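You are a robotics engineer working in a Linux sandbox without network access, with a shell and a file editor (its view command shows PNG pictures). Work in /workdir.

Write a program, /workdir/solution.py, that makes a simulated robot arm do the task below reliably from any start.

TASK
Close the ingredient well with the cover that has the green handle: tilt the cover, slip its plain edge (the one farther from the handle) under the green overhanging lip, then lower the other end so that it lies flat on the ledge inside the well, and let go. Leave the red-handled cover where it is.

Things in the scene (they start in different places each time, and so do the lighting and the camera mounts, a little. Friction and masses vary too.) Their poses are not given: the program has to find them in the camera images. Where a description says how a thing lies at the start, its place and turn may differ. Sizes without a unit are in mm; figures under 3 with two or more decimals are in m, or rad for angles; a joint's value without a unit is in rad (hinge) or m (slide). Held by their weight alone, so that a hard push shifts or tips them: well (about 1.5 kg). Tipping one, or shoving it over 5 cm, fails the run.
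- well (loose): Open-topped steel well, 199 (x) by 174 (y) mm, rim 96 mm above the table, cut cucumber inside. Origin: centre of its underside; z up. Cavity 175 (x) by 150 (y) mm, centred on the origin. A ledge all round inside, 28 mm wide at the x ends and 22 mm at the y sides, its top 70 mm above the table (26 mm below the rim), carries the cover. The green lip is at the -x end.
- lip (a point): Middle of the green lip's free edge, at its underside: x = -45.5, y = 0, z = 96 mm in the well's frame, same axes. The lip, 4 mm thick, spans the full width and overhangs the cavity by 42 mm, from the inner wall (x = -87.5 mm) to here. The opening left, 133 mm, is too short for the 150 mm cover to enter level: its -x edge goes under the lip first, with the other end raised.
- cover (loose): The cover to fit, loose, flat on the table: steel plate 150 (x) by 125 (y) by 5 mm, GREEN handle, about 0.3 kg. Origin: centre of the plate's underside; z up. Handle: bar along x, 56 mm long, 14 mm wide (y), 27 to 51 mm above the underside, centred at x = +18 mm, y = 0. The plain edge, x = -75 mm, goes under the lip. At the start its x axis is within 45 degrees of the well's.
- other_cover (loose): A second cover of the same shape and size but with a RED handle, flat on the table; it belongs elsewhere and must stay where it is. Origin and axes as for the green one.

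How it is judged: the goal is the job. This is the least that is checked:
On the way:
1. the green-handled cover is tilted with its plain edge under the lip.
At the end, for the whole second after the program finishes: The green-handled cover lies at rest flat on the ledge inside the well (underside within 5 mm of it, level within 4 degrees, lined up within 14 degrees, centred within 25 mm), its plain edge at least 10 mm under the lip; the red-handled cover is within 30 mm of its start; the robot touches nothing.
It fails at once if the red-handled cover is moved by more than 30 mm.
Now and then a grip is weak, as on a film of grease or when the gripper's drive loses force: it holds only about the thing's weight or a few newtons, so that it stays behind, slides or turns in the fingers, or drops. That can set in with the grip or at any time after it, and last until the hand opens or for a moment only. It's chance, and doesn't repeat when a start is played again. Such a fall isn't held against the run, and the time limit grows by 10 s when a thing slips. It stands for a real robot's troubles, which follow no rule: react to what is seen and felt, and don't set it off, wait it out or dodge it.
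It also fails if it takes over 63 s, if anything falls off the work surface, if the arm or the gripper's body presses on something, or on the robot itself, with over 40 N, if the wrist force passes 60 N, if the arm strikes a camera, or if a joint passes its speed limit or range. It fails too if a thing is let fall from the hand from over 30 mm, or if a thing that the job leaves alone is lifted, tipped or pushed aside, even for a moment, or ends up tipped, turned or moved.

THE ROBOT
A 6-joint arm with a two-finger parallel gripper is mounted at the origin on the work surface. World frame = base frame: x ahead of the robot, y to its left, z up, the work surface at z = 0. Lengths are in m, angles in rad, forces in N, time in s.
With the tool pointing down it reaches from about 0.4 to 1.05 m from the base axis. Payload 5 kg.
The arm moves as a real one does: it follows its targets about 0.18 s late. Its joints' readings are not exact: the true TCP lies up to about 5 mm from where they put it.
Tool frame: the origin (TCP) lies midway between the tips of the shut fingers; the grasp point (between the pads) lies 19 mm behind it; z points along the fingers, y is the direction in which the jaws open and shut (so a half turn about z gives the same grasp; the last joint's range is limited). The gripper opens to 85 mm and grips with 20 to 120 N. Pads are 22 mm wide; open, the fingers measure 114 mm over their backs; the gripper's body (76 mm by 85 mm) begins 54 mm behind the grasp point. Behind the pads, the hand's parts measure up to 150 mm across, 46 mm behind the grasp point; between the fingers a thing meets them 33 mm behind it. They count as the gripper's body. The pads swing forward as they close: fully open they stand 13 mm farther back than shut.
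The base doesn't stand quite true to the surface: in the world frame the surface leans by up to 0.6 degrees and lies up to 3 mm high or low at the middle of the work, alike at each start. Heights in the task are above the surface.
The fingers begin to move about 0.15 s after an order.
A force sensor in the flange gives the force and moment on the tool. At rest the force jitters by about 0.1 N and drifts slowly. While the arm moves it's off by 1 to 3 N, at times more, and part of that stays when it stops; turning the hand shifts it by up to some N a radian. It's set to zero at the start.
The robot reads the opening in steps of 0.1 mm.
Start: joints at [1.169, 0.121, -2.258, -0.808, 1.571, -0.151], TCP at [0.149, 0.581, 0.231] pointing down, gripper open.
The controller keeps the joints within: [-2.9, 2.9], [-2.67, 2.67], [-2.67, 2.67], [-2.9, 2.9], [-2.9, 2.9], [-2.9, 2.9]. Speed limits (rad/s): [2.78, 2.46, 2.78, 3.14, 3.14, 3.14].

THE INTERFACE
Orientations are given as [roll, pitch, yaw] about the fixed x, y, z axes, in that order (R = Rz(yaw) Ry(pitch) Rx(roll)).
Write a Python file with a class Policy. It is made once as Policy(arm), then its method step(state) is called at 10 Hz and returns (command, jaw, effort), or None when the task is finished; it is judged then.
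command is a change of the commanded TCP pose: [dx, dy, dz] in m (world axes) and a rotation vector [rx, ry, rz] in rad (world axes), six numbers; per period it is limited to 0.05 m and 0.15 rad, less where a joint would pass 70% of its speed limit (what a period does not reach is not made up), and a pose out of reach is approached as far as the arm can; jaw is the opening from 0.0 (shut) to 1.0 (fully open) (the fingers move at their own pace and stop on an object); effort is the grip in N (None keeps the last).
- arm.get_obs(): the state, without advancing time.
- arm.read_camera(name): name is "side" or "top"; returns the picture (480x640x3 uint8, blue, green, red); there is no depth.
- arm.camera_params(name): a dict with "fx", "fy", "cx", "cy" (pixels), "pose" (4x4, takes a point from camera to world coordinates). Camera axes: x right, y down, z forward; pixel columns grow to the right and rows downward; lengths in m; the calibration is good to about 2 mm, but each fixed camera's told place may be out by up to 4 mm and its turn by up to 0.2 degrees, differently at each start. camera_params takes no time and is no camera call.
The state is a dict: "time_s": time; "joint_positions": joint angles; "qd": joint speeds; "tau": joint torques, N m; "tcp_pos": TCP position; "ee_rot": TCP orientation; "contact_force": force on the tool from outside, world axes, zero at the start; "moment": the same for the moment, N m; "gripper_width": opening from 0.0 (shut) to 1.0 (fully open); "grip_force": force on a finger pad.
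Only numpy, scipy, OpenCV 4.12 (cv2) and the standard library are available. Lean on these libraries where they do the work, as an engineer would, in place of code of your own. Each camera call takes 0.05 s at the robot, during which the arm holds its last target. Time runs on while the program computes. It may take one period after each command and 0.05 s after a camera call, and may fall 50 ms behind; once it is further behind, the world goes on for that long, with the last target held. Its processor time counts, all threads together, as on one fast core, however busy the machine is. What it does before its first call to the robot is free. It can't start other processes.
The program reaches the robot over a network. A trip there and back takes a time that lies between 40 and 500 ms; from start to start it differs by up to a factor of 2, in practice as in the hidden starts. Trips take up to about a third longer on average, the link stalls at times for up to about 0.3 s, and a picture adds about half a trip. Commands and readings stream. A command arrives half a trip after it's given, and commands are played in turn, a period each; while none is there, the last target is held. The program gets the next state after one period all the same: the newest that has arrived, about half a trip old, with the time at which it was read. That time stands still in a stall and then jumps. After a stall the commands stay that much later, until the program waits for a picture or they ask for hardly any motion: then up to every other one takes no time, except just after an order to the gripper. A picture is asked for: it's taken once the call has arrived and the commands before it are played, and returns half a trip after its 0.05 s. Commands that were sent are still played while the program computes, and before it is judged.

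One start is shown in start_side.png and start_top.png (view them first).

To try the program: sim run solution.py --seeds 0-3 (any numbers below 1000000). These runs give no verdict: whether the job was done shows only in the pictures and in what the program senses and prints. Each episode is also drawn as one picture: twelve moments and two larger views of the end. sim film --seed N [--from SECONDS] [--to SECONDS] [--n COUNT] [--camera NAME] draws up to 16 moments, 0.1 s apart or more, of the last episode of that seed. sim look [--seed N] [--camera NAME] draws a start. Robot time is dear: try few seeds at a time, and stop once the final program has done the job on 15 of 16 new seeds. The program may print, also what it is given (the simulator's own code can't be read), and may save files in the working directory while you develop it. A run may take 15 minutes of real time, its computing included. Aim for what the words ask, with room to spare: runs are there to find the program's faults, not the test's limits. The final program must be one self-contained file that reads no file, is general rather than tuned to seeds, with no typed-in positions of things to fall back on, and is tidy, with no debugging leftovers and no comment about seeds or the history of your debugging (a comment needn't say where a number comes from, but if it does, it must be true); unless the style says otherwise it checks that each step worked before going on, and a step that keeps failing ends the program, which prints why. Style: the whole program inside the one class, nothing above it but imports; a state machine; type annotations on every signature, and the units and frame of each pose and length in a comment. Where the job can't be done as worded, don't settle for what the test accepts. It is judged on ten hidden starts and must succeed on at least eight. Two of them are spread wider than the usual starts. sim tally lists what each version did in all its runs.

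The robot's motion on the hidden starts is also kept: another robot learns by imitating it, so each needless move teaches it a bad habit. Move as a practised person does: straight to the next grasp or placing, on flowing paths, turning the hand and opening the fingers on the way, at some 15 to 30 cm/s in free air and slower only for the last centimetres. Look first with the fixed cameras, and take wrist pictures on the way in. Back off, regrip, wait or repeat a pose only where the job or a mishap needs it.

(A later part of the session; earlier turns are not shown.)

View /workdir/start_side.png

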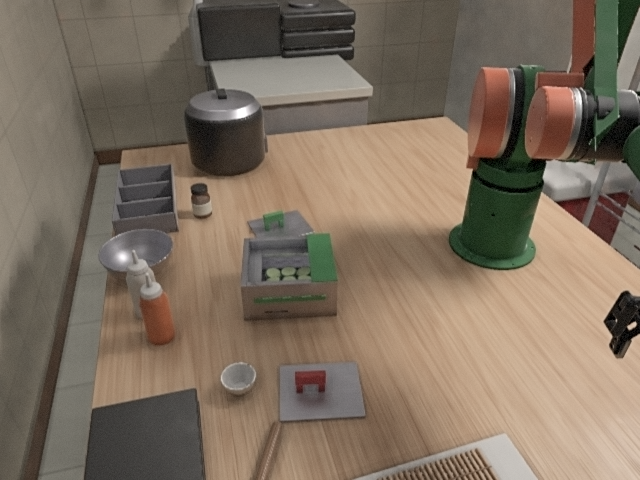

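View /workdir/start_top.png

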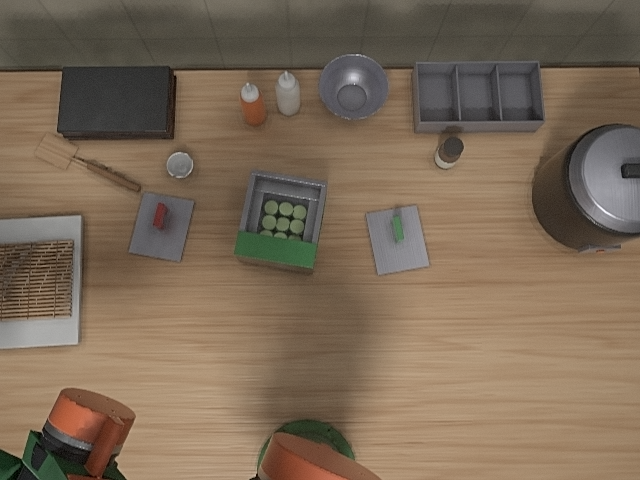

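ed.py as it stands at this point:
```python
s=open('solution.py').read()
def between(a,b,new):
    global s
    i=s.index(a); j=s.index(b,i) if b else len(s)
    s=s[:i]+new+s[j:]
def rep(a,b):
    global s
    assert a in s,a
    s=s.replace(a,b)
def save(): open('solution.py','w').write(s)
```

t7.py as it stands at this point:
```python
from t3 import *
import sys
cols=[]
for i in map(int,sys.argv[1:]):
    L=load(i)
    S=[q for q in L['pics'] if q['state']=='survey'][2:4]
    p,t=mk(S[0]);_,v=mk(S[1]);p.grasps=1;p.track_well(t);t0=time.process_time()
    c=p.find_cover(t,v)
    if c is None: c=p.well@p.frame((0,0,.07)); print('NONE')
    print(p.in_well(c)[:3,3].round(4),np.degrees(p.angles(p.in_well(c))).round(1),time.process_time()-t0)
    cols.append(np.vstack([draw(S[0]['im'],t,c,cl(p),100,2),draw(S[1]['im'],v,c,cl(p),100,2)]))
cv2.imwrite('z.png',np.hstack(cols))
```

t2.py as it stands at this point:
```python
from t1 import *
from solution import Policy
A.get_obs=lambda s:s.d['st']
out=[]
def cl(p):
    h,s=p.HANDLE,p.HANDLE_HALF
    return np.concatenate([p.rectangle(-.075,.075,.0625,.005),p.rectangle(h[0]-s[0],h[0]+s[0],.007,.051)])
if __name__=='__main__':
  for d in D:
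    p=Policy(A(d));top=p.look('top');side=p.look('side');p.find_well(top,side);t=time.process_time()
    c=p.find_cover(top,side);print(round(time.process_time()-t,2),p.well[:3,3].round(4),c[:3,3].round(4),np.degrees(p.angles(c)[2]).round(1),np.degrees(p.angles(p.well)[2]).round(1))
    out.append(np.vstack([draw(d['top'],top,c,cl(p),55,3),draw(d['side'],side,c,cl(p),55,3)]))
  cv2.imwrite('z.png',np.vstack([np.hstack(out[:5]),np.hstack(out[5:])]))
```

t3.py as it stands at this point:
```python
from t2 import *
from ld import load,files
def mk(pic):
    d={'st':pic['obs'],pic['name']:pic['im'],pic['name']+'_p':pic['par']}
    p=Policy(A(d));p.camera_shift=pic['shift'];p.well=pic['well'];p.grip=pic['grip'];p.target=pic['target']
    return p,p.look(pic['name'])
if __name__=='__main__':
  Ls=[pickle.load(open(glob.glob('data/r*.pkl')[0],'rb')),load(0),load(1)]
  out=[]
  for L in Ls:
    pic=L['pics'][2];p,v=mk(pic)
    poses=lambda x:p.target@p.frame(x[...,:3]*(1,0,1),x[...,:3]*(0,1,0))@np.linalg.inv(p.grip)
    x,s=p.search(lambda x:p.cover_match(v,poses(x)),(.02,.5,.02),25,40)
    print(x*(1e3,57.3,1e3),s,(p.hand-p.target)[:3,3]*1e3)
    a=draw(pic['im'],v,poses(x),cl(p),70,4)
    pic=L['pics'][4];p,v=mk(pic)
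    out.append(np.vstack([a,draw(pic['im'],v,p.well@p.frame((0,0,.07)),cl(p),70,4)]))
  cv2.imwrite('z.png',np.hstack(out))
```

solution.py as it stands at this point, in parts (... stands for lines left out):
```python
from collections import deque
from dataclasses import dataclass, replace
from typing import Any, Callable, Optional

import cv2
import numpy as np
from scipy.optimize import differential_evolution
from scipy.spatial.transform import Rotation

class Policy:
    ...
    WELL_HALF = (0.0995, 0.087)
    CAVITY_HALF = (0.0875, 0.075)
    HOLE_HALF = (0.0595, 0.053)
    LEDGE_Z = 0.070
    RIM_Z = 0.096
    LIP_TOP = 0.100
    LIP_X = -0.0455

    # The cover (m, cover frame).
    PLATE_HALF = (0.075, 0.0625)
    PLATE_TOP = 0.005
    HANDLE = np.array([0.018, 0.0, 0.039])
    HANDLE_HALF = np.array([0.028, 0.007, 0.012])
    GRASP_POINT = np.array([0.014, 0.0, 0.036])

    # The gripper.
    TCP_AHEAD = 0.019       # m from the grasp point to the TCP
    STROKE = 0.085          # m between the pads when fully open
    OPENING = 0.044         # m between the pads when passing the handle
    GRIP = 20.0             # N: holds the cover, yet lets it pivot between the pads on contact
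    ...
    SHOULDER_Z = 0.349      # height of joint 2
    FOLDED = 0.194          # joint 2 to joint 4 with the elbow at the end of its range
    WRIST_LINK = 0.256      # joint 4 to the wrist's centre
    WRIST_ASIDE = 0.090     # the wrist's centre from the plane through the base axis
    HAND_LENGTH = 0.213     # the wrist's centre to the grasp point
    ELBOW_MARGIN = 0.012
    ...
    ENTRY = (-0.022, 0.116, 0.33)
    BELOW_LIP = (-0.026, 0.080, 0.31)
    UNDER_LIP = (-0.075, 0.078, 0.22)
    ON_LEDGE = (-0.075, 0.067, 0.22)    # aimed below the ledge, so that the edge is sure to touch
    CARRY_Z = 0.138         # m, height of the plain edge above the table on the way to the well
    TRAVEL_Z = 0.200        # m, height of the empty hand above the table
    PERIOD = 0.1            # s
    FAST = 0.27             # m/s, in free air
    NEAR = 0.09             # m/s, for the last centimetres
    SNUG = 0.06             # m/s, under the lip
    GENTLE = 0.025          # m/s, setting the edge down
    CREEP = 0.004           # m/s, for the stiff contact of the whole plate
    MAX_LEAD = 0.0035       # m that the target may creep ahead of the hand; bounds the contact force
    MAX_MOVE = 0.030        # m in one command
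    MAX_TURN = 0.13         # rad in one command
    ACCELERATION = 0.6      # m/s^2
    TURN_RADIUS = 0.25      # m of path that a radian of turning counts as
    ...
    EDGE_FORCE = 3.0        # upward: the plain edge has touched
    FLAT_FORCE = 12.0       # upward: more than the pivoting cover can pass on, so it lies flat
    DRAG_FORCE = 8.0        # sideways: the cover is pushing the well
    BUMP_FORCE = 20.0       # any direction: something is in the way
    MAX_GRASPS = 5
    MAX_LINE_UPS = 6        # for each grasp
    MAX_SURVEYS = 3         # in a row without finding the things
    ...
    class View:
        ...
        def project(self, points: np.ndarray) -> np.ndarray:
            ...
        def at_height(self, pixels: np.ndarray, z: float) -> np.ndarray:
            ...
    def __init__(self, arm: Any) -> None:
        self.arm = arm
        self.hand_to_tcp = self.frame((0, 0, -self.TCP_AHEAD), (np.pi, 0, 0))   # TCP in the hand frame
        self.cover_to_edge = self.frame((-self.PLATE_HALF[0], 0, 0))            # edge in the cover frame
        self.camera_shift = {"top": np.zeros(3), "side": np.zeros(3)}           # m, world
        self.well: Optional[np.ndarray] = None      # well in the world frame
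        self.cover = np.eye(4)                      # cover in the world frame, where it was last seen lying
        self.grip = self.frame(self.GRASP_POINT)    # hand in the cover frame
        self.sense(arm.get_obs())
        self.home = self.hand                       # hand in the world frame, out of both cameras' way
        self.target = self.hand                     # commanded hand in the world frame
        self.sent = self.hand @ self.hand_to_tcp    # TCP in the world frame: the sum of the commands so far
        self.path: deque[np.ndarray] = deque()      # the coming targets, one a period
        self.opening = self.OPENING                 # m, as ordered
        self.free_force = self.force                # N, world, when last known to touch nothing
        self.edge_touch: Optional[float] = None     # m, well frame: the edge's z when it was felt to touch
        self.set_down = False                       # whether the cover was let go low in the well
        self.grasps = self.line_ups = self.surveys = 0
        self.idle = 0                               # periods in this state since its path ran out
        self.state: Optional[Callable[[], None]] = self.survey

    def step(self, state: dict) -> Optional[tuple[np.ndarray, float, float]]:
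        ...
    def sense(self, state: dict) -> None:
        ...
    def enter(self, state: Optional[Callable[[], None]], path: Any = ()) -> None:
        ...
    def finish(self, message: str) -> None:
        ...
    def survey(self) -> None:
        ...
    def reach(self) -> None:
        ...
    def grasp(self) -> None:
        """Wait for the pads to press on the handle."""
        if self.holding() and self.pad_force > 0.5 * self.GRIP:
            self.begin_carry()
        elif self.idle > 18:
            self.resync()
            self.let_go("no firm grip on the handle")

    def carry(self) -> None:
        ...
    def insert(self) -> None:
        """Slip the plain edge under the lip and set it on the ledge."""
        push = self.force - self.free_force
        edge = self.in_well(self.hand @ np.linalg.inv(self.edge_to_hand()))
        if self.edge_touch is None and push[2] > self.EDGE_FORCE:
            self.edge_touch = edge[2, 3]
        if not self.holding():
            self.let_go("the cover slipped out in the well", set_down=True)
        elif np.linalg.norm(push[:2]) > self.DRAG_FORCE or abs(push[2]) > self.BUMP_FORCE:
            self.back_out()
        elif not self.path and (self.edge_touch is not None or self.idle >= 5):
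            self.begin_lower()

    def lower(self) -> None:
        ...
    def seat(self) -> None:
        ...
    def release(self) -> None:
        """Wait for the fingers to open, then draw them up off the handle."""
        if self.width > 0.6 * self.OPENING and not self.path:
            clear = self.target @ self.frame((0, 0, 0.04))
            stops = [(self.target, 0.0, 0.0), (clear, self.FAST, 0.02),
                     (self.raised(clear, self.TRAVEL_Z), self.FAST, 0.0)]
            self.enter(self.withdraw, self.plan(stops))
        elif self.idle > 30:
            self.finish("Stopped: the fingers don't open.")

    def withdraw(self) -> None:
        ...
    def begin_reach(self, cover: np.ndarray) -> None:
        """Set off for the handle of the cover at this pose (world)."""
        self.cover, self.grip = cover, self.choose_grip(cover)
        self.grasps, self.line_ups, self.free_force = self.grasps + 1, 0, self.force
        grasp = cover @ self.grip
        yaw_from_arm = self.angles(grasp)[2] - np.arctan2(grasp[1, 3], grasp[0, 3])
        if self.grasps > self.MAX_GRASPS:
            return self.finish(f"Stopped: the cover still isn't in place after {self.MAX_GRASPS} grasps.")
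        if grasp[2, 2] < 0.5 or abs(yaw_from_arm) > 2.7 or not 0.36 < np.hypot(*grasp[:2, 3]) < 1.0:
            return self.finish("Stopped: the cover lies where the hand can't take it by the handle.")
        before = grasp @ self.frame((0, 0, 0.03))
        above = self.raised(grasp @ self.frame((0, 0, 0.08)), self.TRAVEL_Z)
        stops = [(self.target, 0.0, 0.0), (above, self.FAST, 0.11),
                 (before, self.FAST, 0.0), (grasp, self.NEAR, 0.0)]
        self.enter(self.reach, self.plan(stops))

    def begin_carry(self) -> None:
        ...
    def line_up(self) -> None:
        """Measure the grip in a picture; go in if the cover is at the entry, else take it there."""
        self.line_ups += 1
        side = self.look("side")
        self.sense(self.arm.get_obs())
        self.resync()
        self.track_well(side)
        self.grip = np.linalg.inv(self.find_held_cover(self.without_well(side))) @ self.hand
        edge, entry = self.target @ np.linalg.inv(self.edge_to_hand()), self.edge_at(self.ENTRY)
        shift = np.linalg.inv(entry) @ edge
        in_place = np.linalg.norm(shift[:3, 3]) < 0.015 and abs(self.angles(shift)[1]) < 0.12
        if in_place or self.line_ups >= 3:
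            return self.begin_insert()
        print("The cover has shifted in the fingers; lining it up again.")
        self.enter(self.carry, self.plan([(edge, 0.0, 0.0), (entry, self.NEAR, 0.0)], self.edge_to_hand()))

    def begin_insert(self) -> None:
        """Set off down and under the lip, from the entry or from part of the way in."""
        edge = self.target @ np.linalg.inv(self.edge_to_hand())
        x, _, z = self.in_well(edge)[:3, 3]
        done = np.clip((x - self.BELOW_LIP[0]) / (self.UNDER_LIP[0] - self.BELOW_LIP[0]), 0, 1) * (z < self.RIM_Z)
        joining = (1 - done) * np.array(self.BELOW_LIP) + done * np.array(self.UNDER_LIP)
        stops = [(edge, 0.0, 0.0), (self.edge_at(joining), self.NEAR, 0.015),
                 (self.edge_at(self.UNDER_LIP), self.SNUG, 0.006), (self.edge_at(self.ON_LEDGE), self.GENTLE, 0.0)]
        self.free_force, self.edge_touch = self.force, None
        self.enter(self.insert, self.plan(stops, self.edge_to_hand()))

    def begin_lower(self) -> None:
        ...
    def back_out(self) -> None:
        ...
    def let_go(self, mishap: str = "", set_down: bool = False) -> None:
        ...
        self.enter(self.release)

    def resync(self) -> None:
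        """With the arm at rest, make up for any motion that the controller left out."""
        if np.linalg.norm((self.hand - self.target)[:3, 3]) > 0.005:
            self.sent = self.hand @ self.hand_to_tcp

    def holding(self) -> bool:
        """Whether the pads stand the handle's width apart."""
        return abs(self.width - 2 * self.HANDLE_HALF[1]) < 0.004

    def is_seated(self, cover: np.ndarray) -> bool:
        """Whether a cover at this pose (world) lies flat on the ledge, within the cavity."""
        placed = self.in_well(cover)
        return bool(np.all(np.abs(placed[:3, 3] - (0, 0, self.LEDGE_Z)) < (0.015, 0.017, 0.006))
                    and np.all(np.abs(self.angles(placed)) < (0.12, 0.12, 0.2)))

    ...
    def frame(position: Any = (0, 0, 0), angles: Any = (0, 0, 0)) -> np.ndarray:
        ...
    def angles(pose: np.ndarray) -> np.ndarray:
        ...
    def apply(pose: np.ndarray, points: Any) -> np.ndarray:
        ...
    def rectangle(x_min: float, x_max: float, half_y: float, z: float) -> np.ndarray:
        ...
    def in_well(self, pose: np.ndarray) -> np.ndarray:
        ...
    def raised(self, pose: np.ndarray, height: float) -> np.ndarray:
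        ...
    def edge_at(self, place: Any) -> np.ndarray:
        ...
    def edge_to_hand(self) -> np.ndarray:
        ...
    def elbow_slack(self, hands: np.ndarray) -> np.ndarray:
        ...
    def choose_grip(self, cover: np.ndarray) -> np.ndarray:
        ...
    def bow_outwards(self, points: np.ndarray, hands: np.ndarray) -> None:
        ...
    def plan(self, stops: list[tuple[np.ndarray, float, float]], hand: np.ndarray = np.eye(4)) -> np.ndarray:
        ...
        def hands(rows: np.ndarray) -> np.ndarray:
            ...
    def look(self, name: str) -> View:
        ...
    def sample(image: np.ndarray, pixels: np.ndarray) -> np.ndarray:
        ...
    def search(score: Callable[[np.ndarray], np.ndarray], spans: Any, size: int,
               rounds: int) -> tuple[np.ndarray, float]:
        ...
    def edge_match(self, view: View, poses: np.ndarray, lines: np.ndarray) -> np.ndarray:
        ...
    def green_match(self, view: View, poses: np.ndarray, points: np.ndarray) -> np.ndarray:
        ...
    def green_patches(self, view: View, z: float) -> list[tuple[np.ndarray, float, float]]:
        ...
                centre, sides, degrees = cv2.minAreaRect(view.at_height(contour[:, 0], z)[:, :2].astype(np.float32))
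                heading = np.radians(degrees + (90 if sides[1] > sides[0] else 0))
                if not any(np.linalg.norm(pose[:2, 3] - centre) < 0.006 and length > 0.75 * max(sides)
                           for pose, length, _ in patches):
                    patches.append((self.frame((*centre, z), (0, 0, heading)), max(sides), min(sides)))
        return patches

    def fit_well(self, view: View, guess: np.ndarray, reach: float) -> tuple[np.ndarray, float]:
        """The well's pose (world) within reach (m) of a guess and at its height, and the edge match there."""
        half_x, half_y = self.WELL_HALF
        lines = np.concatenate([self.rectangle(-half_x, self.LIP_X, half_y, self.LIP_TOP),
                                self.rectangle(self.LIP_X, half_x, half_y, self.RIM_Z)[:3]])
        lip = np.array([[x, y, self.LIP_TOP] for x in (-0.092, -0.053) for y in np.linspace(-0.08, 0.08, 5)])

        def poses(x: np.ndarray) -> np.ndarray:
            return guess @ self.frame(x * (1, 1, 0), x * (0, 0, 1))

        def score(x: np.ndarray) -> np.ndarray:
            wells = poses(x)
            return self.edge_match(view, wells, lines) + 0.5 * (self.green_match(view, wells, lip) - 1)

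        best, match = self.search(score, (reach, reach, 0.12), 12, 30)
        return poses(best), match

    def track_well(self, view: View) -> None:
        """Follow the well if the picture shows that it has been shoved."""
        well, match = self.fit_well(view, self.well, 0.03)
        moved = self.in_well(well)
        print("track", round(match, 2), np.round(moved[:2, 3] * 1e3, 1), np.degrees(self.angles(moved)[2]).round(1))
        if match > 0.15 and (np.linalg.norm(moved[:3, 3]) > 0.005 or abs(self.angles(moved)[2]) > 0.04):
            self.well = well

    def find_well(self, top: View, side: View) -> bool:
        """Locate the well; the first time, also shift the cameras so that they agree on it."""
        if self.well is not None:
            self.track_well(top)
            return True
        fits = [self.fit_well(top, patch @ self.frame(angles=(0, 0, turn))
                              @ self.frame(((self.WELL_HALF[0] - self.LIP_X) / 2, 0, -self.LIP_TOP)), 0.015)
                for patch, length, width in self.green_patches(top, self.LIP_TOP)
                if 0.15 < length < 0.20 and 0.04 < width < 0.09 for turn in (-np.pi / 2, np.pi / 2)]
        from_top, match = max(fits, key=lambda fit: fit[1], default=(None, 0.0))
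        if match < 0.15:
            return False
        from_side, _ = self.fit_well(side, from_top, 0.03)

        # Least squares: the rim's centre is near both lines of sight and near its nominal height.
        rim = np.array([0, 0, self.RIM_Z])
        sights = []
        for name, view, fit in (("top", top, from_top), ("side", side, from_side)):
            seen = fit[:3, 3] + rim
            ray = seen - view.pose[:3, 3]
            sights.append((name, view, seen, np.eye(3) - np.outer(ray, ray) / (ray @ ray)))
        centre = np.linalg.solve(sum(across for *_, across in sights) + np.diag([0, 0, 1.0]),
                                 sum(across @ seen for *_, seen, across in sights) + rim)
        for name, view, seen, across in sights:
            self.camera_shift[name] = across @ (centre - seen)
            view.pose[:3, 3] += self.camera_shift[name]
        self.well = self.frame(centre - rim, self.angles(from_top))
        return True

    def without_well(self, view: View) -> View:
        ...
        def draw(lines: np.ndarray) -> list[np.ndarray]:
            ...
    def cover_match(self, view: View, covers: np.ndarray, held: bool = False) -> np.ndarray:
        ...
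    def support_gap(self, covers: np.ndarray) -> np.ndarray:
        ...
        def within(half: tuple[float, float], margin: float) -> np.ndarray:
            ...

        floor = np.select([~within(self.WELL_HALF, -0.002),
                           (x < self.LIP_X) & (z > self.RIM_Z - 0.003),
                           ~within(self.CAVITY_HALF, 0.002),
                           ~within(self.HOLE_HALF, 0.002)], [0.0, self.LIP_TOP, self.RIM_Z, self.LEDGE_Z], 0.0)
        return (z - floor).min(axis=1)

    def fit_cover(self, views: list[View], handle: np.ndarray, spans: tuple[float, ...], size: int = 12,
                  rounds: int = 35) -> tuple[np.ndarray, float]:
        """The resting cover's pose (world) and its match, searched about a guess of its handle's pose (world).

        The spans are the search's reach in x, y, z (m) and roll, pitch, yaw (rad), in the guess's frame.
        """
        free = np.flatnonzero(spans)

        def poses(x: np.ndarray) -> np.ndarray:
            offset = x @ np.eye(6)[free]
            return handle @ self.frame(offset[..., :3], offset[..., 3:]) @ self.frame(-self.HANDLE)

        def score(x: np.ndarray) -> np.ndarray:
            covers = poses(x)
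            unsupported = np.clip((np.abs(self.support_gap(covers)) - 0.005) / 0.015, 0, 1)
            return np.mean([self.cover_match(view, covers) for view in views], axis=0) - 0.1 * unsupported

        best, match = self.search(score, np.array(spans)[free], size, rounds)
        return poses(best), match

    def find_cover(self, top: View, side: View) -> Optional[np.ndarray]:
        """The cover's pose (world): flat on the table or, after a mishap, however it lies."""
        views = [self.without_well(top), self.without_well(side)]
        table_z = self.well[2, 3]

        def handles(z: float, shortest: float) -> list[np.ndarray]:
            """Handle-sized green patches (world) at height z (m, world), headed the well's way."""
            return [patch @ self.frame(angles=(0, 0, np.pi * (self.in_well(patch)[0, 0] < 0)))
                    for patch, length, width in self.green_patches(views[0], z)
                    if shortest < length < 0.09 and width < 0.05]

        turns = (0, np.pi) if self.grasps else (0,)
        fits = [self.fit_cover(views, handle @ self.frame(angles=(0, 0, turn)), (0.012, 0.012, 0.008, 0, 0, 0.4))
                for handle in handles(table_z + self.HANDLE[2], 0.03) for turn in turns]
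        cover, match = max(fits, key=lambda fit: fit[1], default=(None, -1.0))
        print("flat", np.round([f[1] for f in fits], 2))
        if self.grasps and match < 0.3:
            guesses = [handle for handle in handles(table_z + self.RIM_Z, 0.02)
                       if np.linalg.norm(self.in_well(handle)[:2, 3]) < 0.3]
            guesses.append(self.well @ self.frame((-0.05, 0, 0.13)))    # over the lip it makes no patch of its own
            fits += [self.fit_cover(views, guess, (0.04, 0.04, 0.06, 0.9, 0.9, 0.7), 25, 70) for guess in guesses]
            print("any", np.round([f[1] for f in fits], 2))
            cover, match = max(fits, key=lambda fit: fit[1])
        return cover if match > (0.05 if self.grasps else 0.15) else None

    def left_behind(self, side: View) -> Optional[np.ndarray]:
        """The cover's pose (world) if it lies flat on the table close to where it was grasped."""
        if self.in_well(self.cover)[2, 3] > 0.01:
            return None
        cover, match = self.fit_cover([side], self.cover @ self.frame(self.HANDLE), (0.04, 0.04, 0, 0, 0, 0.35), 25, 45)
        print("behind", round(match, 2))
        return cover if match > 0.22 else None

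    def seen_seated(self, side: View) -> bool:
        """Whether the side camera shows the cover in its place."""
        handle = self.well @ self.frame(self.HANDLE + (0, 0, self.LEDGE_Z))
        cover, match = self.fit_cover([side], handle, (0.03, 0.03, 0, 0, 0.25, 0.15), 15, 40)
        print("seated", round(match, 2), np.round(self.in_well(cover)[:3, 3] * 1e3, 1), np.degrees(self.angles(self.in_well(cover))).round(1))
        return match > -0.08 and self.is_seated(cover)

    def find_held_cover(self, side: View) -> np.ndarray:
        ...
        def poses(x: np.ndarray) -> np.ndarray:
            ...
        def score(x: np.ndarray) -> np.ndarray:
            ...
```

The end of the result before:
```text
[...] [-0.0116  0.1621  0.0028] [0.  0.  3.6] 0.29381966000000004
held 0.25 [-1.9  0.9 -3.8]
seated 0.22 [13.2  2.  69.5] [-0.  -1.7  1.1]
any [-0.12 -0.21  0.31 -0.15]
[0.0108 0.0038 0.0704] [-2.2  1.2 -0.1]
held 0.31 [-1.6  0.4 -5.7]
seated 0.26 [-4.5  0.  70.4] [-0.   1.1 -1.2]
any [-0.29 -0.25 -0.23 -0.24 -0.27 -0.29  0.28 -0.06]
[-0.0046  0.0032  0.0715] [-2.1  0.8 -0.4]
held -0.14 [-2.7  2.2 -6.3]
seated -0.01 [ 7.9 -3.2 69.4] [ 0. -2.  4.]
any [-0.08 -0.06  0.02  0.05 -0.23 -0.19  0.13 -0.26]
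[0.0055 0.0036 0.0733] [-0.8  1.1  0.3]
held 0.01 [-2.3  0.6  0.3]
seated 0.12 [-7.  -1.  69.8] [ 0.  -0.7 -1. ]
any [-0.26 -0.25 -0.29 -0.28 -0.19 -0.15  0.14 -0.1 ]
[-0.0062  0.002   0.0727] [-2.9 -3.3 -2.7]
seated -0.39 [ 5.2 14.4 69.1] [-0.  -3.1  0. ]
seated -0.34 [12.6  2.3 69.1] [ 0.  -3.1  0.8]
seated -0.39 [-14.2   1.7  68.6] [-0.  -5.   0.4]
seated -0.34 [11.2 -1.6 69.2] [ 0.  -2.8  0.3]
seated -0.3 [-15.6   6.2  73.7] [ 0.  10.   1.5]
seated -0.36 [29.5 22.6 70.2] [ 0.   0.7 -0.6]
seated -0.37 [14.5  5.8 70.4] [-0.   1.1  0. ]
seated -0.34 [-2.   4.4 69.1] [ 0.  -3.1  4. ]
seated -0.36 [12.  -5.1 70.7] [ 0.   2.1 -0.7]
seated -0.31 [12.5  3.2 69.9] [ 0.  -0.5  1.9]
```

```bash
cd /workdir; python3 - <<'E'
from ed import *
rep("match > -0.08 and","match > -0.15 and")
between("        turns = (0, np.pi) if","    def left_behind",'''        turns = (0, np.pi) if self.grasps else (0,)
        searches = [(handle @ self.frame(angles=(0, 0, turn)), (0.012, 0.012, 0.008, 0, 0, 0.4), 12, 35)
                    for turn in turns for handle in handles(table_z + self.HANDLE[2], 0.03)]
        if self.grasps:
            guesses = [handle for handle in handles(table_z + self.RIM_Z, 0.02)
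                       if np.linalg.norm(self.in_well(handle)[:2, 3]) < 0.3]
            guesses.append(self.well @ self.frame((-0.05, 0, 0.13)))    # over the lip it makes no patch of its own
            searches += [(guess, (0.04, 0.04, 0.06, 0.9, 0.9, 0.7), 25, 70) for guess in guesses]
        cover, best = None, 0.05 if self.grasps else 0.15
        for search in searches:
            pose, match = self.fit_cover(views, *search)
            print("fit", search[2], round(match, 2), end="; ")
            if match > best:
                cover, best = pose, match
            if best > 0.42:
                break
        return cover

''')
rep('''            """Handle-sized green patches (world) at height z (m, world), headed the well's way."""
            return [patch @ self.frame(angles=(0, 0, np.pi * (self.in_well(patch)[0, 0] < 0)))
                    for patch, length, width in self.green_patches(views[0], z)
                    if shortest < length < 0.09 and width < 0.05]''','''            """Green patches (world) at height z (m, world), headed the well's way, the most handle-like first."""
            patches = sorted(self.green_patches(views[0], z), key=lambda patch: abs(patch[1] - 2 * self.HANDLE_HALF[0]))
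            return [patch @ self.frame(angles=(0, 0, np.pi * (self.in_well(patch)[0, 0] < 0)))
                    for patch, length, width in patches if shortest < length < 0.09 and width < 0.05]''')
save()
E
mk(){ (cat solution.py devtail.py; sed "s/COND/$1/" inj.py) > dev.py; }
mk "name=='carry' and abs(h[1])<0.11"; sim run dev.py --seeds 21-22 | grep -v drawn
mk "name=='carry' and abs(h[1])<0.055"; sim run dev.py --seeds 23-24 | grep -v drawn; python3 t7.py -4 -3 -2 -1
```

View /workdir/z.png

```text
seed 21: ran (25.42 s, 0.29 s of it while the program computed)
  peaks (forces smoothed over 0.04 s; joint_speed as a share of its limit): {'wrist_N': 25.28, 'joint_speed': 0.31}
  printed:
    fit 12 0.66; 0.0 reach | 4.0 grasp | 4.6 carry | INJECT [-44. 109. 189.]
    Letting go: the cover slipped out on the way.
    6.3 release | 6.4 withdraw | behind -0.42
    7.1 survey | track 0.53 [ 0.1 -0.3] -0.0
    fit 12 0.48; 10.9 reach | 15.4 grasp | 16.1 carry | track 0.44 [0.8 1.3] 0.2
    held 0.17 [-0.5 -0.5 -9.6]
    17.9 insert | 20.2 lower | 21.8 seat | 22.4 release | 22.9 withdraw | seated 0.29 [ 1.   2.4 70.2] [0.  0.7 1.3]
    Done: the cover lies on the ledge, under the lip.
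    23.8 None | /workdir/data/s1799218245294416829.pkl
seed 22: ran (18.85 s, 4.4 s of it while the program computed)
  peaks (forces smoothed over 0.04 s; joint_speed as a share of its limit): {'wrist_N': 8.14, 'joint_speed': 0.43}
  printed:
    fit 12 0.61; 0.0 reach | 3.8 grasp | 4.4 carry | INJECT [ 11.  92. 191.]
    Letting go: the cover slipped out on the way.
    6.3 release | 6.4 withdraw | behind -0.27
    7.1 survey | track 0.57 [ 0.1 -0.1] -0.1
    fit 12 -0.02; fit 12 -0.25; fit 12 -0.24; fit 12 -0.31; fit 12 -0.27; fit 12 -0.03; fit 12 -0.25; fit 12 -0.26; fit 12 -0.31; fit 12 -0.29; fit 25 -0.13; fit 25 -0.1; fit 25 -0.08; fit 25 -0.1; track 0.57 [ 0.1 -0.1] -0.0
    fit 12 -0.26; fit 12 -0.24; fit 12 -0.31; fit 12 -0.08; fit 12 -0.26; fit 12 -0.26; fit 12 -0.26; fit 12 -0.31; fit 12 -0.09; fit 12 -0.28; fit 25 -0.12; fit 25 -0.07; fit 25 -0.09; fit 25 -0.07; track 0.57 [ 0.1 -0.1] -0.0
    fit 12 -0.25; fit 12 -0.23; fit 12 -0.31; fit 12 -0.07; fit 12 -0.26; fit 12 -0.26; fit 12 -0.26; fit 12 -0.32; fit 12 -0.09; fit 12 -0.29; fit 25 -0.07; fit 25 -0.07; fit 25 -0.09; fit 25 -0.07; Stopped: can't find the green-handled cover.
    15.2 None | /workdir/data/s1799218245705046417.pkl
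2 run
seed 23: ran (29.07 s, 0.87 s of it while the program computed)
  peaks (forces smoothed over 0.04 s; joint_speed as a share of its limit): {'wrist_N': 29.92, 'joint_speed': 0.37}
  printed:
    fit 12 0.6; 0.0 reach | 6.1 grasp | 6.7 carry | INJECT [ 37. -47. 198.]
    Letting go: the cover slipped out on the way.
    9.2 release | 9.3 withdraw | behind -0.45
    10.0 survey | track 0.47 [0.2 0. ] -0.2
    fit 12 -0.13; fit 12 -0.06; fit 12 -0.26; fit 12 -0.28; fit 12 -0.16; fit 12 -0.09; fit 12 -0.28; fit 12 -0.26; fit 25 0.54; 14.3 reach | 19.9 grasp | 20.5 carry | track 0.43 [0.3 0.6] 0.8
    held 0.22 [-1.7  0.8 -2.1]
    21.7 insert | 24.0 lower | 25.4 seat | 26.0 release | 26.6 withdraw | seated 0.34 [ 1.9 -1.8 69.9] [ 0.  -0.2 -0.8]
    Done: the cover lies on the ledge, under the lip.
    27.4 None | /workdir/data/s1799218276714367832.pkl
seed 24: ran (28.52 s, 0.65 s of it while the program computed)
  peaks (forces smoothed over 0.04 s; joint_speed as a share of its limit): {'wrist_N': 30.59, 'joint_speed': 0.36}
  printed:
    fit 12 0.52; 0.0 reach | 6.0 grasp | 6.6 carry | INJECT [ 60. -48. 196.]
    Letting go: the cover slipped out on the way.
    8.5 release | 8.6 withdraw | behind -0.25
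    9.3 survey | track 0.44 [ 0.2 -0.1] -0.0
    fit 12 -0.1; fit 12 -0.42; fit 12 -0.18; fit 12 -0.21; fit 12 -0.38; fit 12 -0.15; fit 25 0.43; 13.3 reach | 18.4 grasp | 19.1 carry | track 0.42 [-0.2 -6.2] -1.5
    held 0.15 [-2.3  1.7 -6.8]
    20.3 insert | 22.8 lower | 24.3 seat | 25.4 release | 25.9 withdraw | seated 0.23 [ 1.4  4.3 71. ] [-0.   2.9 -1.9]
    Done: the cover lies on the ledge, under the lip.
    26.8 None | /workdir/data/s1799218276638929555.pkl
2 run
track 0.53 [ 0.1 -0.3] -0.0
fit 12 0.48; [-0.0081  0.1623  0.0027] [0.  0.  4.9] 0.08851122300000003
track 0.57 [ 0.1 -0.1] -0.1
fit 12 -0.02; fit 12 -0.25; fit 12 -0.24; fit 12 -0.31; fit 12 -0.27; fit 12 -0.03; fit 12 -0.25; fit 12 -0.26; fit 12 -0.31; fit 12 -0.29; fit 25 -0.13; fit 25 -0.1; fit 25 -0.08; fit 25 -0.1; NONE
[ 0.   -0.    0.07] [ 0.  0. -0.] 2.425168169
track 0.44 [ 0.2 -0.1] -0.0
fit 12 -0.1; fit 12 -0.42; fit 12 -0.18; fit 12 -0.21; fit 12 -0.38; fit 12 -0.15; fit 25 0.43; [ 0.0596 -0.041   0.0975] [-0.8 -0.2  0.3] 0.588392952
track 0.47 [0.2 0. ] -0.2
fit 12 -0.13; fit 12 -0.06; fit 12 -0.26; fit 12 -0.28; fit 12 -0.16; fit 12 -0.09; fit 12 -0.28; fit 12 -0.26; fit 25 0.54; [ 0.0366 -0.045   0.0966] [-1.3 -0.2  2.3] 0.8762084039999998
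```

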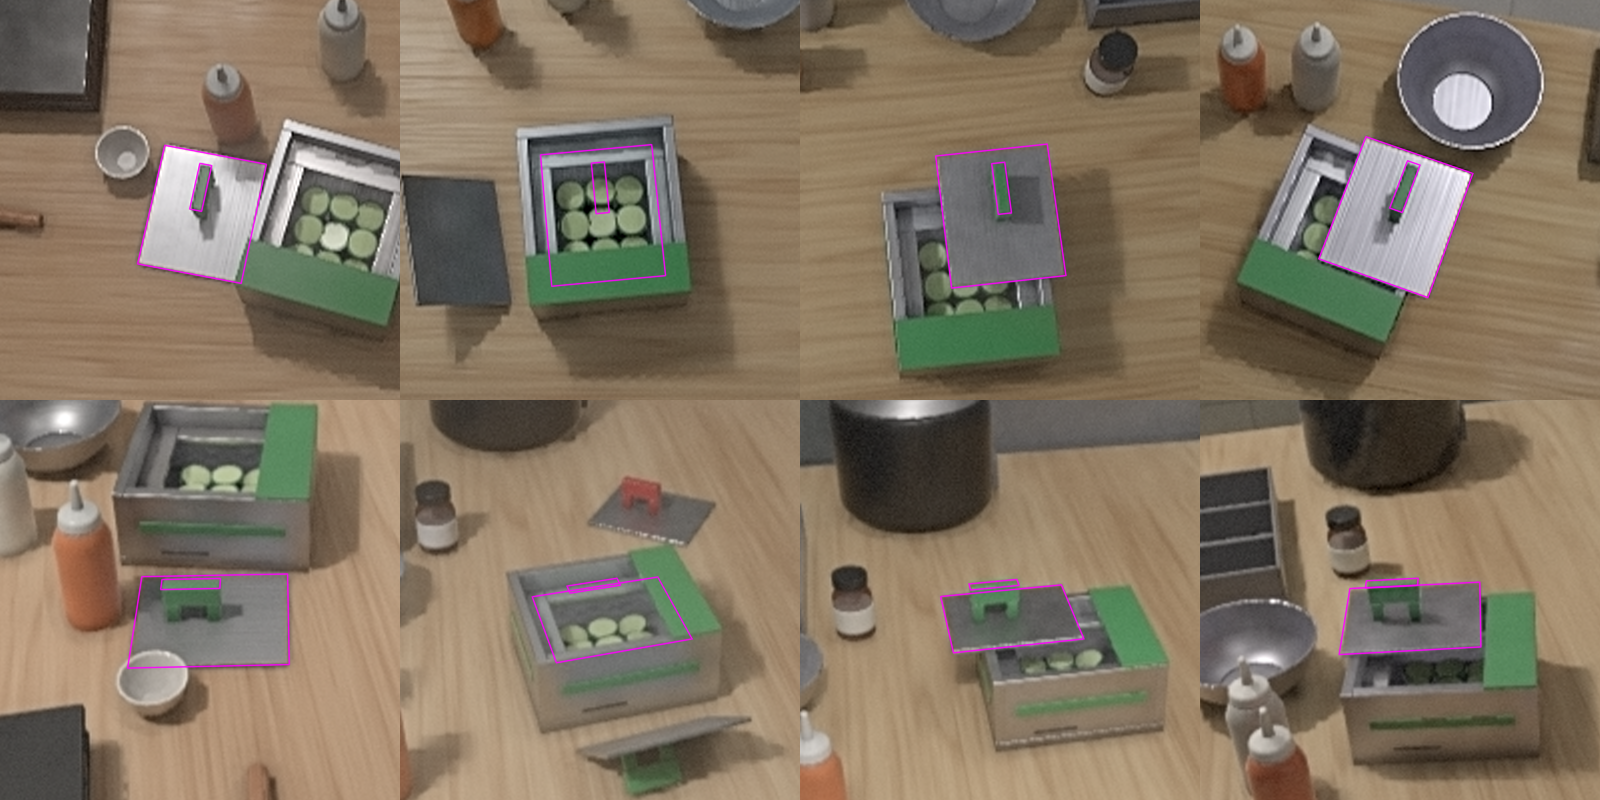

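```bash
cd /workdir; python3 - <<'E'
from ed import *
between("    def fit_well","    def find_well",'''    def well_match(self, view: View, wells: np.ndarray) -> np.ndarray:
        """For each well pose (world), how well its rim and lip fit the picture."""
        half_x, half_y = self.WELL_HALF
        lines = np.concatenate([self.rectangle(-half_x, self.LIP_X, half_y, self.LIP_TOP),
                                self.rectangle(self.LIP_X, half_x, half_y, self.RIM_Z)[:3]])
        lip = np.array([[x, y, self.LIP_TOP] for x in (-0.092, -0.053) for y in np.linspace(-0.08, 0.08, 5)])
        return self.edge_match(view, wells, lines) + 0.5 * (self.green_match(view, wells, lip) - 1)

    def fit_well(self, view: View, guess: np.ndarray, reach: float) -> tuple[np.ndarray, float]:
        """The well's pose (world), within reach (m) of a guess and at its height, and its match."""
        def poses(x: np.ndarray) -> np.ndarray:
            return guess @ self.frame(x * (1, 1, 0), x * (0, 0, 1))

        best, match = self.search(lambda x: self.well_match(view, poses(x)), (reach, reach, 0.12), 12, 30)
        return poses(best), match

    def track_well(self, view: View) -> None:
        """Follow the well if the picture clearly shows that it has been shoved."""
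        well, match = self.fit_well(view, self.well, 0.03)
        print("track", round(match, 2), self.well_match(view, self.well[None]).round(2), np.round(self.in_well(well)[:2, 3] * 1e3, 1))
        if match > self.well_match(view, self.well[None])[0] + 0.15:
            self.well = well

''')
rep('''        from_side, _ = self.fit_well(side, from_top, 0.03)
''','''        from_side, match = self.fit_well(side, from_top, 0.03)
        if match < 0.15:
            from_side = from_top
''')
between("    def fit_cover","        free = np.flat",'''    def fit_cover(self, match: Callable[[np.ndarray], np.ndarray], handle: np.ndarray, spans: tuple[float, ...],
                  size: int, rounds: int) -> tuple[np.ndarray, float]:
        """The resting cover's pose (world) and its match, searched about a guess of its handle's pose (world).

        The spans are the search's reach in x, y, z (m) and roll, pitch, yaw (rad), in the guess's frame.
        """
''')
between("            unsupported =","    def find_cover",'''            return match(covers) - 0.1 * np.minimum((self.support_gap(covers) / 0.015) ** 2, 1)

        best, best_score = self.search(score, np.array(spans)[free], size, rounds)
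        return poses(best), best_score

''')
between("        views = [self.without_well(top)","        cover, best = None",'''        top, side = self.without_well(top), self.without_well(side)

        def handles(height: float, shortest: float) -> list[np.ndarray]:
            """Green patches (world) at a height (m) above the table, headed as the well is, the likeliest first."""
            patches = sorted(self.green_patches(top, self.well[2, 3] + height),
                             key=lambda patch: abs(patch[1] - 2 * self.HANDLE_HALF[0]))
            return [patch @ self.frame(angles=(0, 0, np.pi * (self.in_well(patch)[0, 0] < 0)))
                    for patch, length, width in patches if shortest < length < 0.09 and width < 0.05]

        def on_table(covers: np.ndarray) -> np.ndarray:
            """The top camera is enough here, so it counts for nothing if the side camera can't see the cover."""
            return (self.cover_match(top, covers) + np.maximum(self.cover_match(side, covers), 0)) / 2

        def anyhow(covers: np.ndarray) -> np.ndarray:
            return (self.cover_match(top, covers) + self.cover_match(side, covers)) / 2

        searches = [(on_table, handle @ self.frame(angles=(0, 0, turn)), (0.012, 0.012, 0.008, 0, 0, 0.4), 12, 35)
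                    for turn in ((0, np.pi) if self.grasps else (0,)) for handle in handles(self.HANDLE[2], 0.03)]
        if self.grasps:
            guesses = [handle for handle in handles(self.RIM_Z, 0.02)
                       if min(np.linalg.norm((handle - near)[:2, 3]) for near in (self.well, self.cover)) < 0.25]
            guesses.append(self.well @ self.frame((-0.05, 0, 0.13)))    # over the lip it makes no patch of its own
            searches += [(anyhow, guess, (0.04, 0.04, 0.06, 0.9, 0.9, 0.7), 25, 70) for guess in guesses]
''')
between("        cover, best = None","    def left_behind",'''        cover, best = None, -np.inf
        for search in searches:
            pose, match = self.fit_cover(*search)
            print("fit", search[3], round(match, 2), end="; ")
            if match > max(best, 0.17 if search[0] is on_table else 0.03):
                cover, best = pose, match
            if best > 0.42:
                break
        return cover

''')
rep("self.fit_cover([side], self.cover @ self.frame(self.HANDLE), (0.04","self.fit_cover(partial(self.cover_match, side), self.cover @ self.frame(self.HANDLE),\n                                      (0.04")
rep("self.fit_cover([side], handle,","self.fit_cover(partial(self.cover_match, side), handle,")
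rep("from typing","from functools import partial\nfrom typing")
between("    def holding","    def is_seated",'''    def holding(self) -> bool:
        """Whether anything keeps the closed pads apart."""
        return self.width > 0.005

''')
rep('''        if self.holding() and self.pad_force > 0.5 * self.GRIP:''','''        if self.width > 0.7 * self.OPENING:
            self.free_force = self.force - (0, 0, self.COVER_WEIGHT)
        if abs(self.width - 2 * self.HANDLE_HALF[1]) < 0.004 and self.pad_force > 0.5 * self.GRIP:''')
rep("    GRASP_POINT =","    COVER_WEIGHT = 3.0      # N\n    GRASP_POINT =")
rep("self.free_force, self.edge_touch = self.force, None","self.edge_touch = None")
rep("        self.resync()\n        self.track_well","        self.free_force = self.force\n        self.resync()\n        self.track_well")
rep('''        if self.edge_touch is None and push[2] > self.EDGE_FORCE:
            self.edge_touch = edge[2, 3]
''','''        if push[2] < 0.6 * self.EDGE_FORCE:
            self.edge_touch = None
        elif self.edge_touch is None and push[2] > self.EDGE_FORCE:
            self.edge_touch = edge[2, 3]
        under_way = np.linalg.norm((self.hand - self.cover @ self.grip)[:3, 3]) > 0.005
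''')
rep("elif np.linalg.norm(push[:2]) > self.DRAG_FORCE or abs(push[2]) > self.BUMP_FORCE:","elif under_way and (np.linalg.norm(push[:2]) > self.DRAG_FORCE or abs(push[2]) > self.BUMP_FORCE):")
rep("clear = self.target @ self.frame((0, 0, 0.04))","rise = np.clip(self.TRAVEL_Z - self.in_well(self.target)[2, 3], 0, 0.04)\n            clear = self.target @ self.frame((0, 0, rise))")
rep("or not 0.36 < np.hypot(*grasp[:2, 3]) < 1.0:","or self.elbow_slack(grasp) < 0 or np.hypot(*grasp[:2, 3]) > 1:")
save()
E
python3 t2.py; python3 t7.py -4 -3 -2 -1 -5 -6; python3 - <<'E'
from t3 import *
for i in range(2,len(files())):
    for q in load(i)['pics']:
        if q['state']=='carry': p,v=mk(q);p.track_well(v)
# cover hidden from the side camera
for d in D[:4]:
    p=Policy(A(d));top=p.look('top');side=p.look('side');p.find_well(top,side);a=p.find_cover(top,side)
    side.green[:]=0;side.edges[:]=0;b=p.find_cover(top,side);print(((b-a)[:3,3]*1e3).round(1))
E
cat solution.py devtail.py > dev.py; sim run dev.py --seeds 30-35 | grep -v drawn
```

```text
fit 12 0.01; fit 12 0.56; 0.13 [ 0.5379  0.087  -0.0029] [ 0.4767 -0.1842 -0.002 ] 11.1 -16.6
fit 12 -0.15; fit 12 0.61; 0.13 [ 0.6239  0.0717 -0.0011] [ 0.47   -0.4319 -0.0005] -4.0 15.5
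fit 12 -0.09; fit 12 0.04; fit 12 0.65; 0.22 [ 0.5214 -0.053  -0.0019] [ 0.3565  0.2559 -0.0008] -21.2 -7.2
fit 12 0.77; 0.05 [ 0.5062  0.0378 -0.0023] [ 0.3781  0.3812 -0.0013] 4.0 12.0
fit 12 0.41; fit 12 -0.0; fit 12 -0.13; fit 12 -0.12; fit 12 -0.0; 0.35 [ 0.6853  0.0945 -0.0025] [ 0.6176 -0.3022 -0.003 ] -15.0 -14.6
fit 12 0.5; 0.06 [ 0.5612 -0.095  -0.0019] [ 5.332e-01 -3.787e-01 -5.000e-04] -15.4 3.0
fit 12 0.7; 0.05 [ 0.4888  0.0801 -0.0017] [ 0.5168  0.3227 -0.0024] -7.8 -4.2
fit 12 -0.09; fit 12 0.65; 0.13 [ 0.5028 -0.0906 -0.0033] [0.4009 0.3362 0.    ] 21.3 10.0
fit 12 0.58; 0.05 [ 0.6295 -0.0431 -0.0021] [ 0.4374 -0.3388 -0.0011] 15.2 -9.0
fit 12 0.64; 0.05 [ 6.42e-01 -4.50e-02 -1.00e-04] [ 5.043e-01  3.475e-01 -3.000e-04] -5.9 9.7
track 0.53 [0.53] [ 0.1 -0.3]
fit 12 0.48; [-0.0079  0.1624  0.0021] [0.  0.  4.9] 0.05557834599999989
track 0.57 [0.57] [ 0.1 -0.1]
fit 12 -0.0; fit 12 -0.04; fit 12 -0.1; fit 12 -0.11; fit 12 -0.04; fit 12 -0.01; fit 12 -0.04; fit 12 -0.12; fit 12 -0.09; fit 12 -0.05; fit 25 0.01; fit 25 -0.08; fit 25 -0.07; fit 25 -0.11; fit 25 0.01; fit 25 -0.06; fit 25 -0.07; NONE
[ 0.   -0.    0.07] [ 0.  0. -0.] 3.2383325580000006
track 0.44 [0.44] [ 0.2 -0.1]
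fit 12 0.07; fit 12 -0.19; fit 12 0.07; fit 12 -0.01; fit 12 -0.15; fit 12 0.09; fit 25 0.43; [ 0.0595 -0.0411  0.0974] [-0.9 -0.   0.4] 0.680839958
track 0.47 [0.47] [0.2 0. ]
fit 12 0.06; fit 12 -0.03; fit 12 -0.03; fit 12 -0.04; fit 12 0.03; fit 12 -0.05; fit 12 -0.04; fit 12 -0.02; fit 25 0.54; [ 0.0365 -0.0449  0.0965] [-1.4 -0.3  2.4] 0.9982868649999999
track 0.53 [0.53] [ 0.  -0.2]
fit 12 0.48; [-0.0114  0.1623  0.0019] [0.  0.  3.5] 0.08653954800000019
track 0.57 [0.56] [2.4 0.1]
fit 12 0.06; fit 12 0.06; fit 12 -0.0; fit 12 0.04; fit 25 0.4; fit 25 0.11; fit 25 -0.26; [0.0298 0.0002 0.0865] [ -0.8 -13.6   0.8] 1.2109107630000002
track 0.41 [0.4] [ 0.6 -0.1]
track 0.23 [0.21] [0.3 2. ]
track 0.22 [0.2] [ 1.4 -0.2]
track 0.26 [0.26] [-0.  -0.3]
track 0.26 [0.26] [ 0.1 -0.2]
track 0.4 [0.4] [ 0.6 -0.3]
track 0.11 [0.1] [0.6 4.2]
track 0.27 [0.26] [ 0.3 -0.6]
track 0.23 [0.22] [0.2 1.4]
track 0.37 [0.36] [0.3 1.1]
track 0.44 [0.42] [0.8 1.3]
track 0.42 [0.4] [-0.2 -6.2]
track 0.43 [0.42] [0.3 0.6]
fit 12 0.01; fit 12 0.56; fit 12 0.01; fit 12 0.36; fit 12 -0.05; fit 12 0.02; fit 12 0.01; fit 12 -0.03; fit 12 0.02; [ 0.5 -0.3 -1.2]
fit 12 -0.15; fit 12 0.61; fit 12 -0.15; fit 12 0.35; fit 12 -0.08; fit 12 0.06; [ 0.6 -0.5 -1.1]
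fit 12 -0.09; fit 12 0.04; fit 12 0.65; fit 12 -0.09; fit 12 0.04; fit 12 0.35; fit 12 0.04; [ 0.5  0.2 -1.6]
fit 12 0.77; fit 12 0.45; [ 0.3  0.5 -1.4]
seed 30: ran (14.72 s, 0.33 s of it while the program computed)
  peaks (forces smoothed over 0.04 s; joint_speed as a share of its limit): {'wrist_N': 23.28, 'joint_speed': 0.38}
  printed:
    fit 12 0.75; 0.0 reach | 4.2 grasp | 4.8 carry | track 0.32 [0.31] [-0.3  0.2]
    held 0.14 [-1.1  0.6 -0.1]
    7.4 insert | 9.8 lower | 11.2 seat | 11.6 release | 12.1 withdraw | seated 0.28 [ 0.  -3.6 70.3] [-0.   0.9 -1. ]
    Done: the cover lies on the ledge, under the lip.
    13.0 None | /workdir/data/s1799218422080367651.pkl
seed 31: ran (17.57 s, 0.26 s of it while the program computed)
  peaks (forces smoothed over 0.04 s; joint_speed as a share of its limit): {'wrist_N': 25.05, 'joint_speed': 0.31}
  printed:
    fit 12 0.43; 0.0 reach | 5.8 grasp | 6.5 carry | track 0.41 [0.41] [ 0.3 -0.8]
    held 0.13 [-2.6  1.9 -3.2]
    8.6 insert | 11.6 lower | 13.1 seat | 14.3 release | 14.9 withdraw | seated 0.25 [ 1.7  2.7 70.4] [0.  1.1 0.2]
    Done: the cover lies on the ledge, under the lip.
    15.7 None | /workdir/data/s1799218422023133360.pkl
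seed 32: ran (16.16 s, 0.46 s of it while the program computed)
  peaks (forces smoothed over 0.04 s; joint_speed as a share of its limit): {'wrist_N': 34.58, 'joint_speed': 0.3}
  printed:
    fit 12 -0.1; fit 12 0.65; 0.0 reach | 4.3 grasp | 4.9 carry | track 0.37 [0.35] [-0.1 -8.2]
    held 0.19 [-2.2  1.4 -9.2]
    7.5 insert | 10.3 lower | 12.0 seat | 12.9 release | 13.5 withdraw | seated 0.19 [ 2.6  2.6 69.8] [ 0.  -0.7  4. ]
    Done: the cover lies on the ledge, under the lip.
    14.4 None | /workdir/data/s1799218421905653515.pkl
seed 33: ran (17.02 s, 0.22 s of it while the program computed)
  peaks (forces smoothed over 0.04 s; joint_speed as a share of its limit): {'wrist_N': 32.34, 'joint_speed': 0.37}
  printed:
    fit 12 0.5; 0.0 reach | 5.7 grasp | 6.4 carry | track 0.4 [0.35] [0.2 2.9]
    held 0.17 [-2.9  0.1 -1. ]
    8.8 insert | 11.4 lower | 12.9 seat | 13.8 release | 14.3 withdraw | seated 0.23 [ 2.7  1.2 70.2] [ 0.   0.6 -1.2]
    Done: the cover lies on the ledge, under the lip.
    15.2 None | /workdir/data/s1799218422205971020.pkl
seed 34: ran (18.8 s, 0.22 s of it while the program computed)
  peaks (forces smoothed over 0.04 s; joint_speed as a share of its limit): {'wrist_N': 50.07, 'joint_speed': 0.33}
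  printed:
    fit 12 0.56; 0.0 reach | 3.5 grasp | 4.0 carry | Letting go: the cover slipped out on the way.
    5.1 release | 5.8 withdraw | behind 0.46
    6.3 reach | 8.3 grasp | 8.9 carry | track 0.4 [0.39] [ 0.4 -0.4]
    held -0.11 [-0.4  0.3  0.6]
    11.3 insert | 13.6 lower | 14.7 seat | 15.5 release | 16.1 withdraw | seated 0.17 [-0.3 -2.1 70.3] [ 0.   0.9 -1.3]
    Done: the cover lies on the ledge, under the lip.
    17.0 None | /workdir/data/s1799218440771447396.pkl
seed 35: ran (15.23 s, 0.31 s of it while the program computed)
  peaks (forces smoothed over 0.04 s; joint_speed as a share of its limit): {'wrist_N': 28.48, 'joint_speed': 0.49}
  printed:
    fit 12 0.01; fit 12 0.62; 0.0 reach | 3.5 grasp | 4.2 carry | track 0.36 [0.35] [ 0.1 -2.6]
    held 0.03 [-5.9  0.8 -8.5]
    7.1 insert | 9.6 lower | 11.2 seat | 12.1 release | 12.6 withdraw | seated 0.22 [ 6.8  4.9 69.8] [ 0.  -0.5  0.2]
    Done: the cover lies on the ledge, under the lip.
    13.5 None | /workdir/data/s1799218442127986034.pkl
6 run
```

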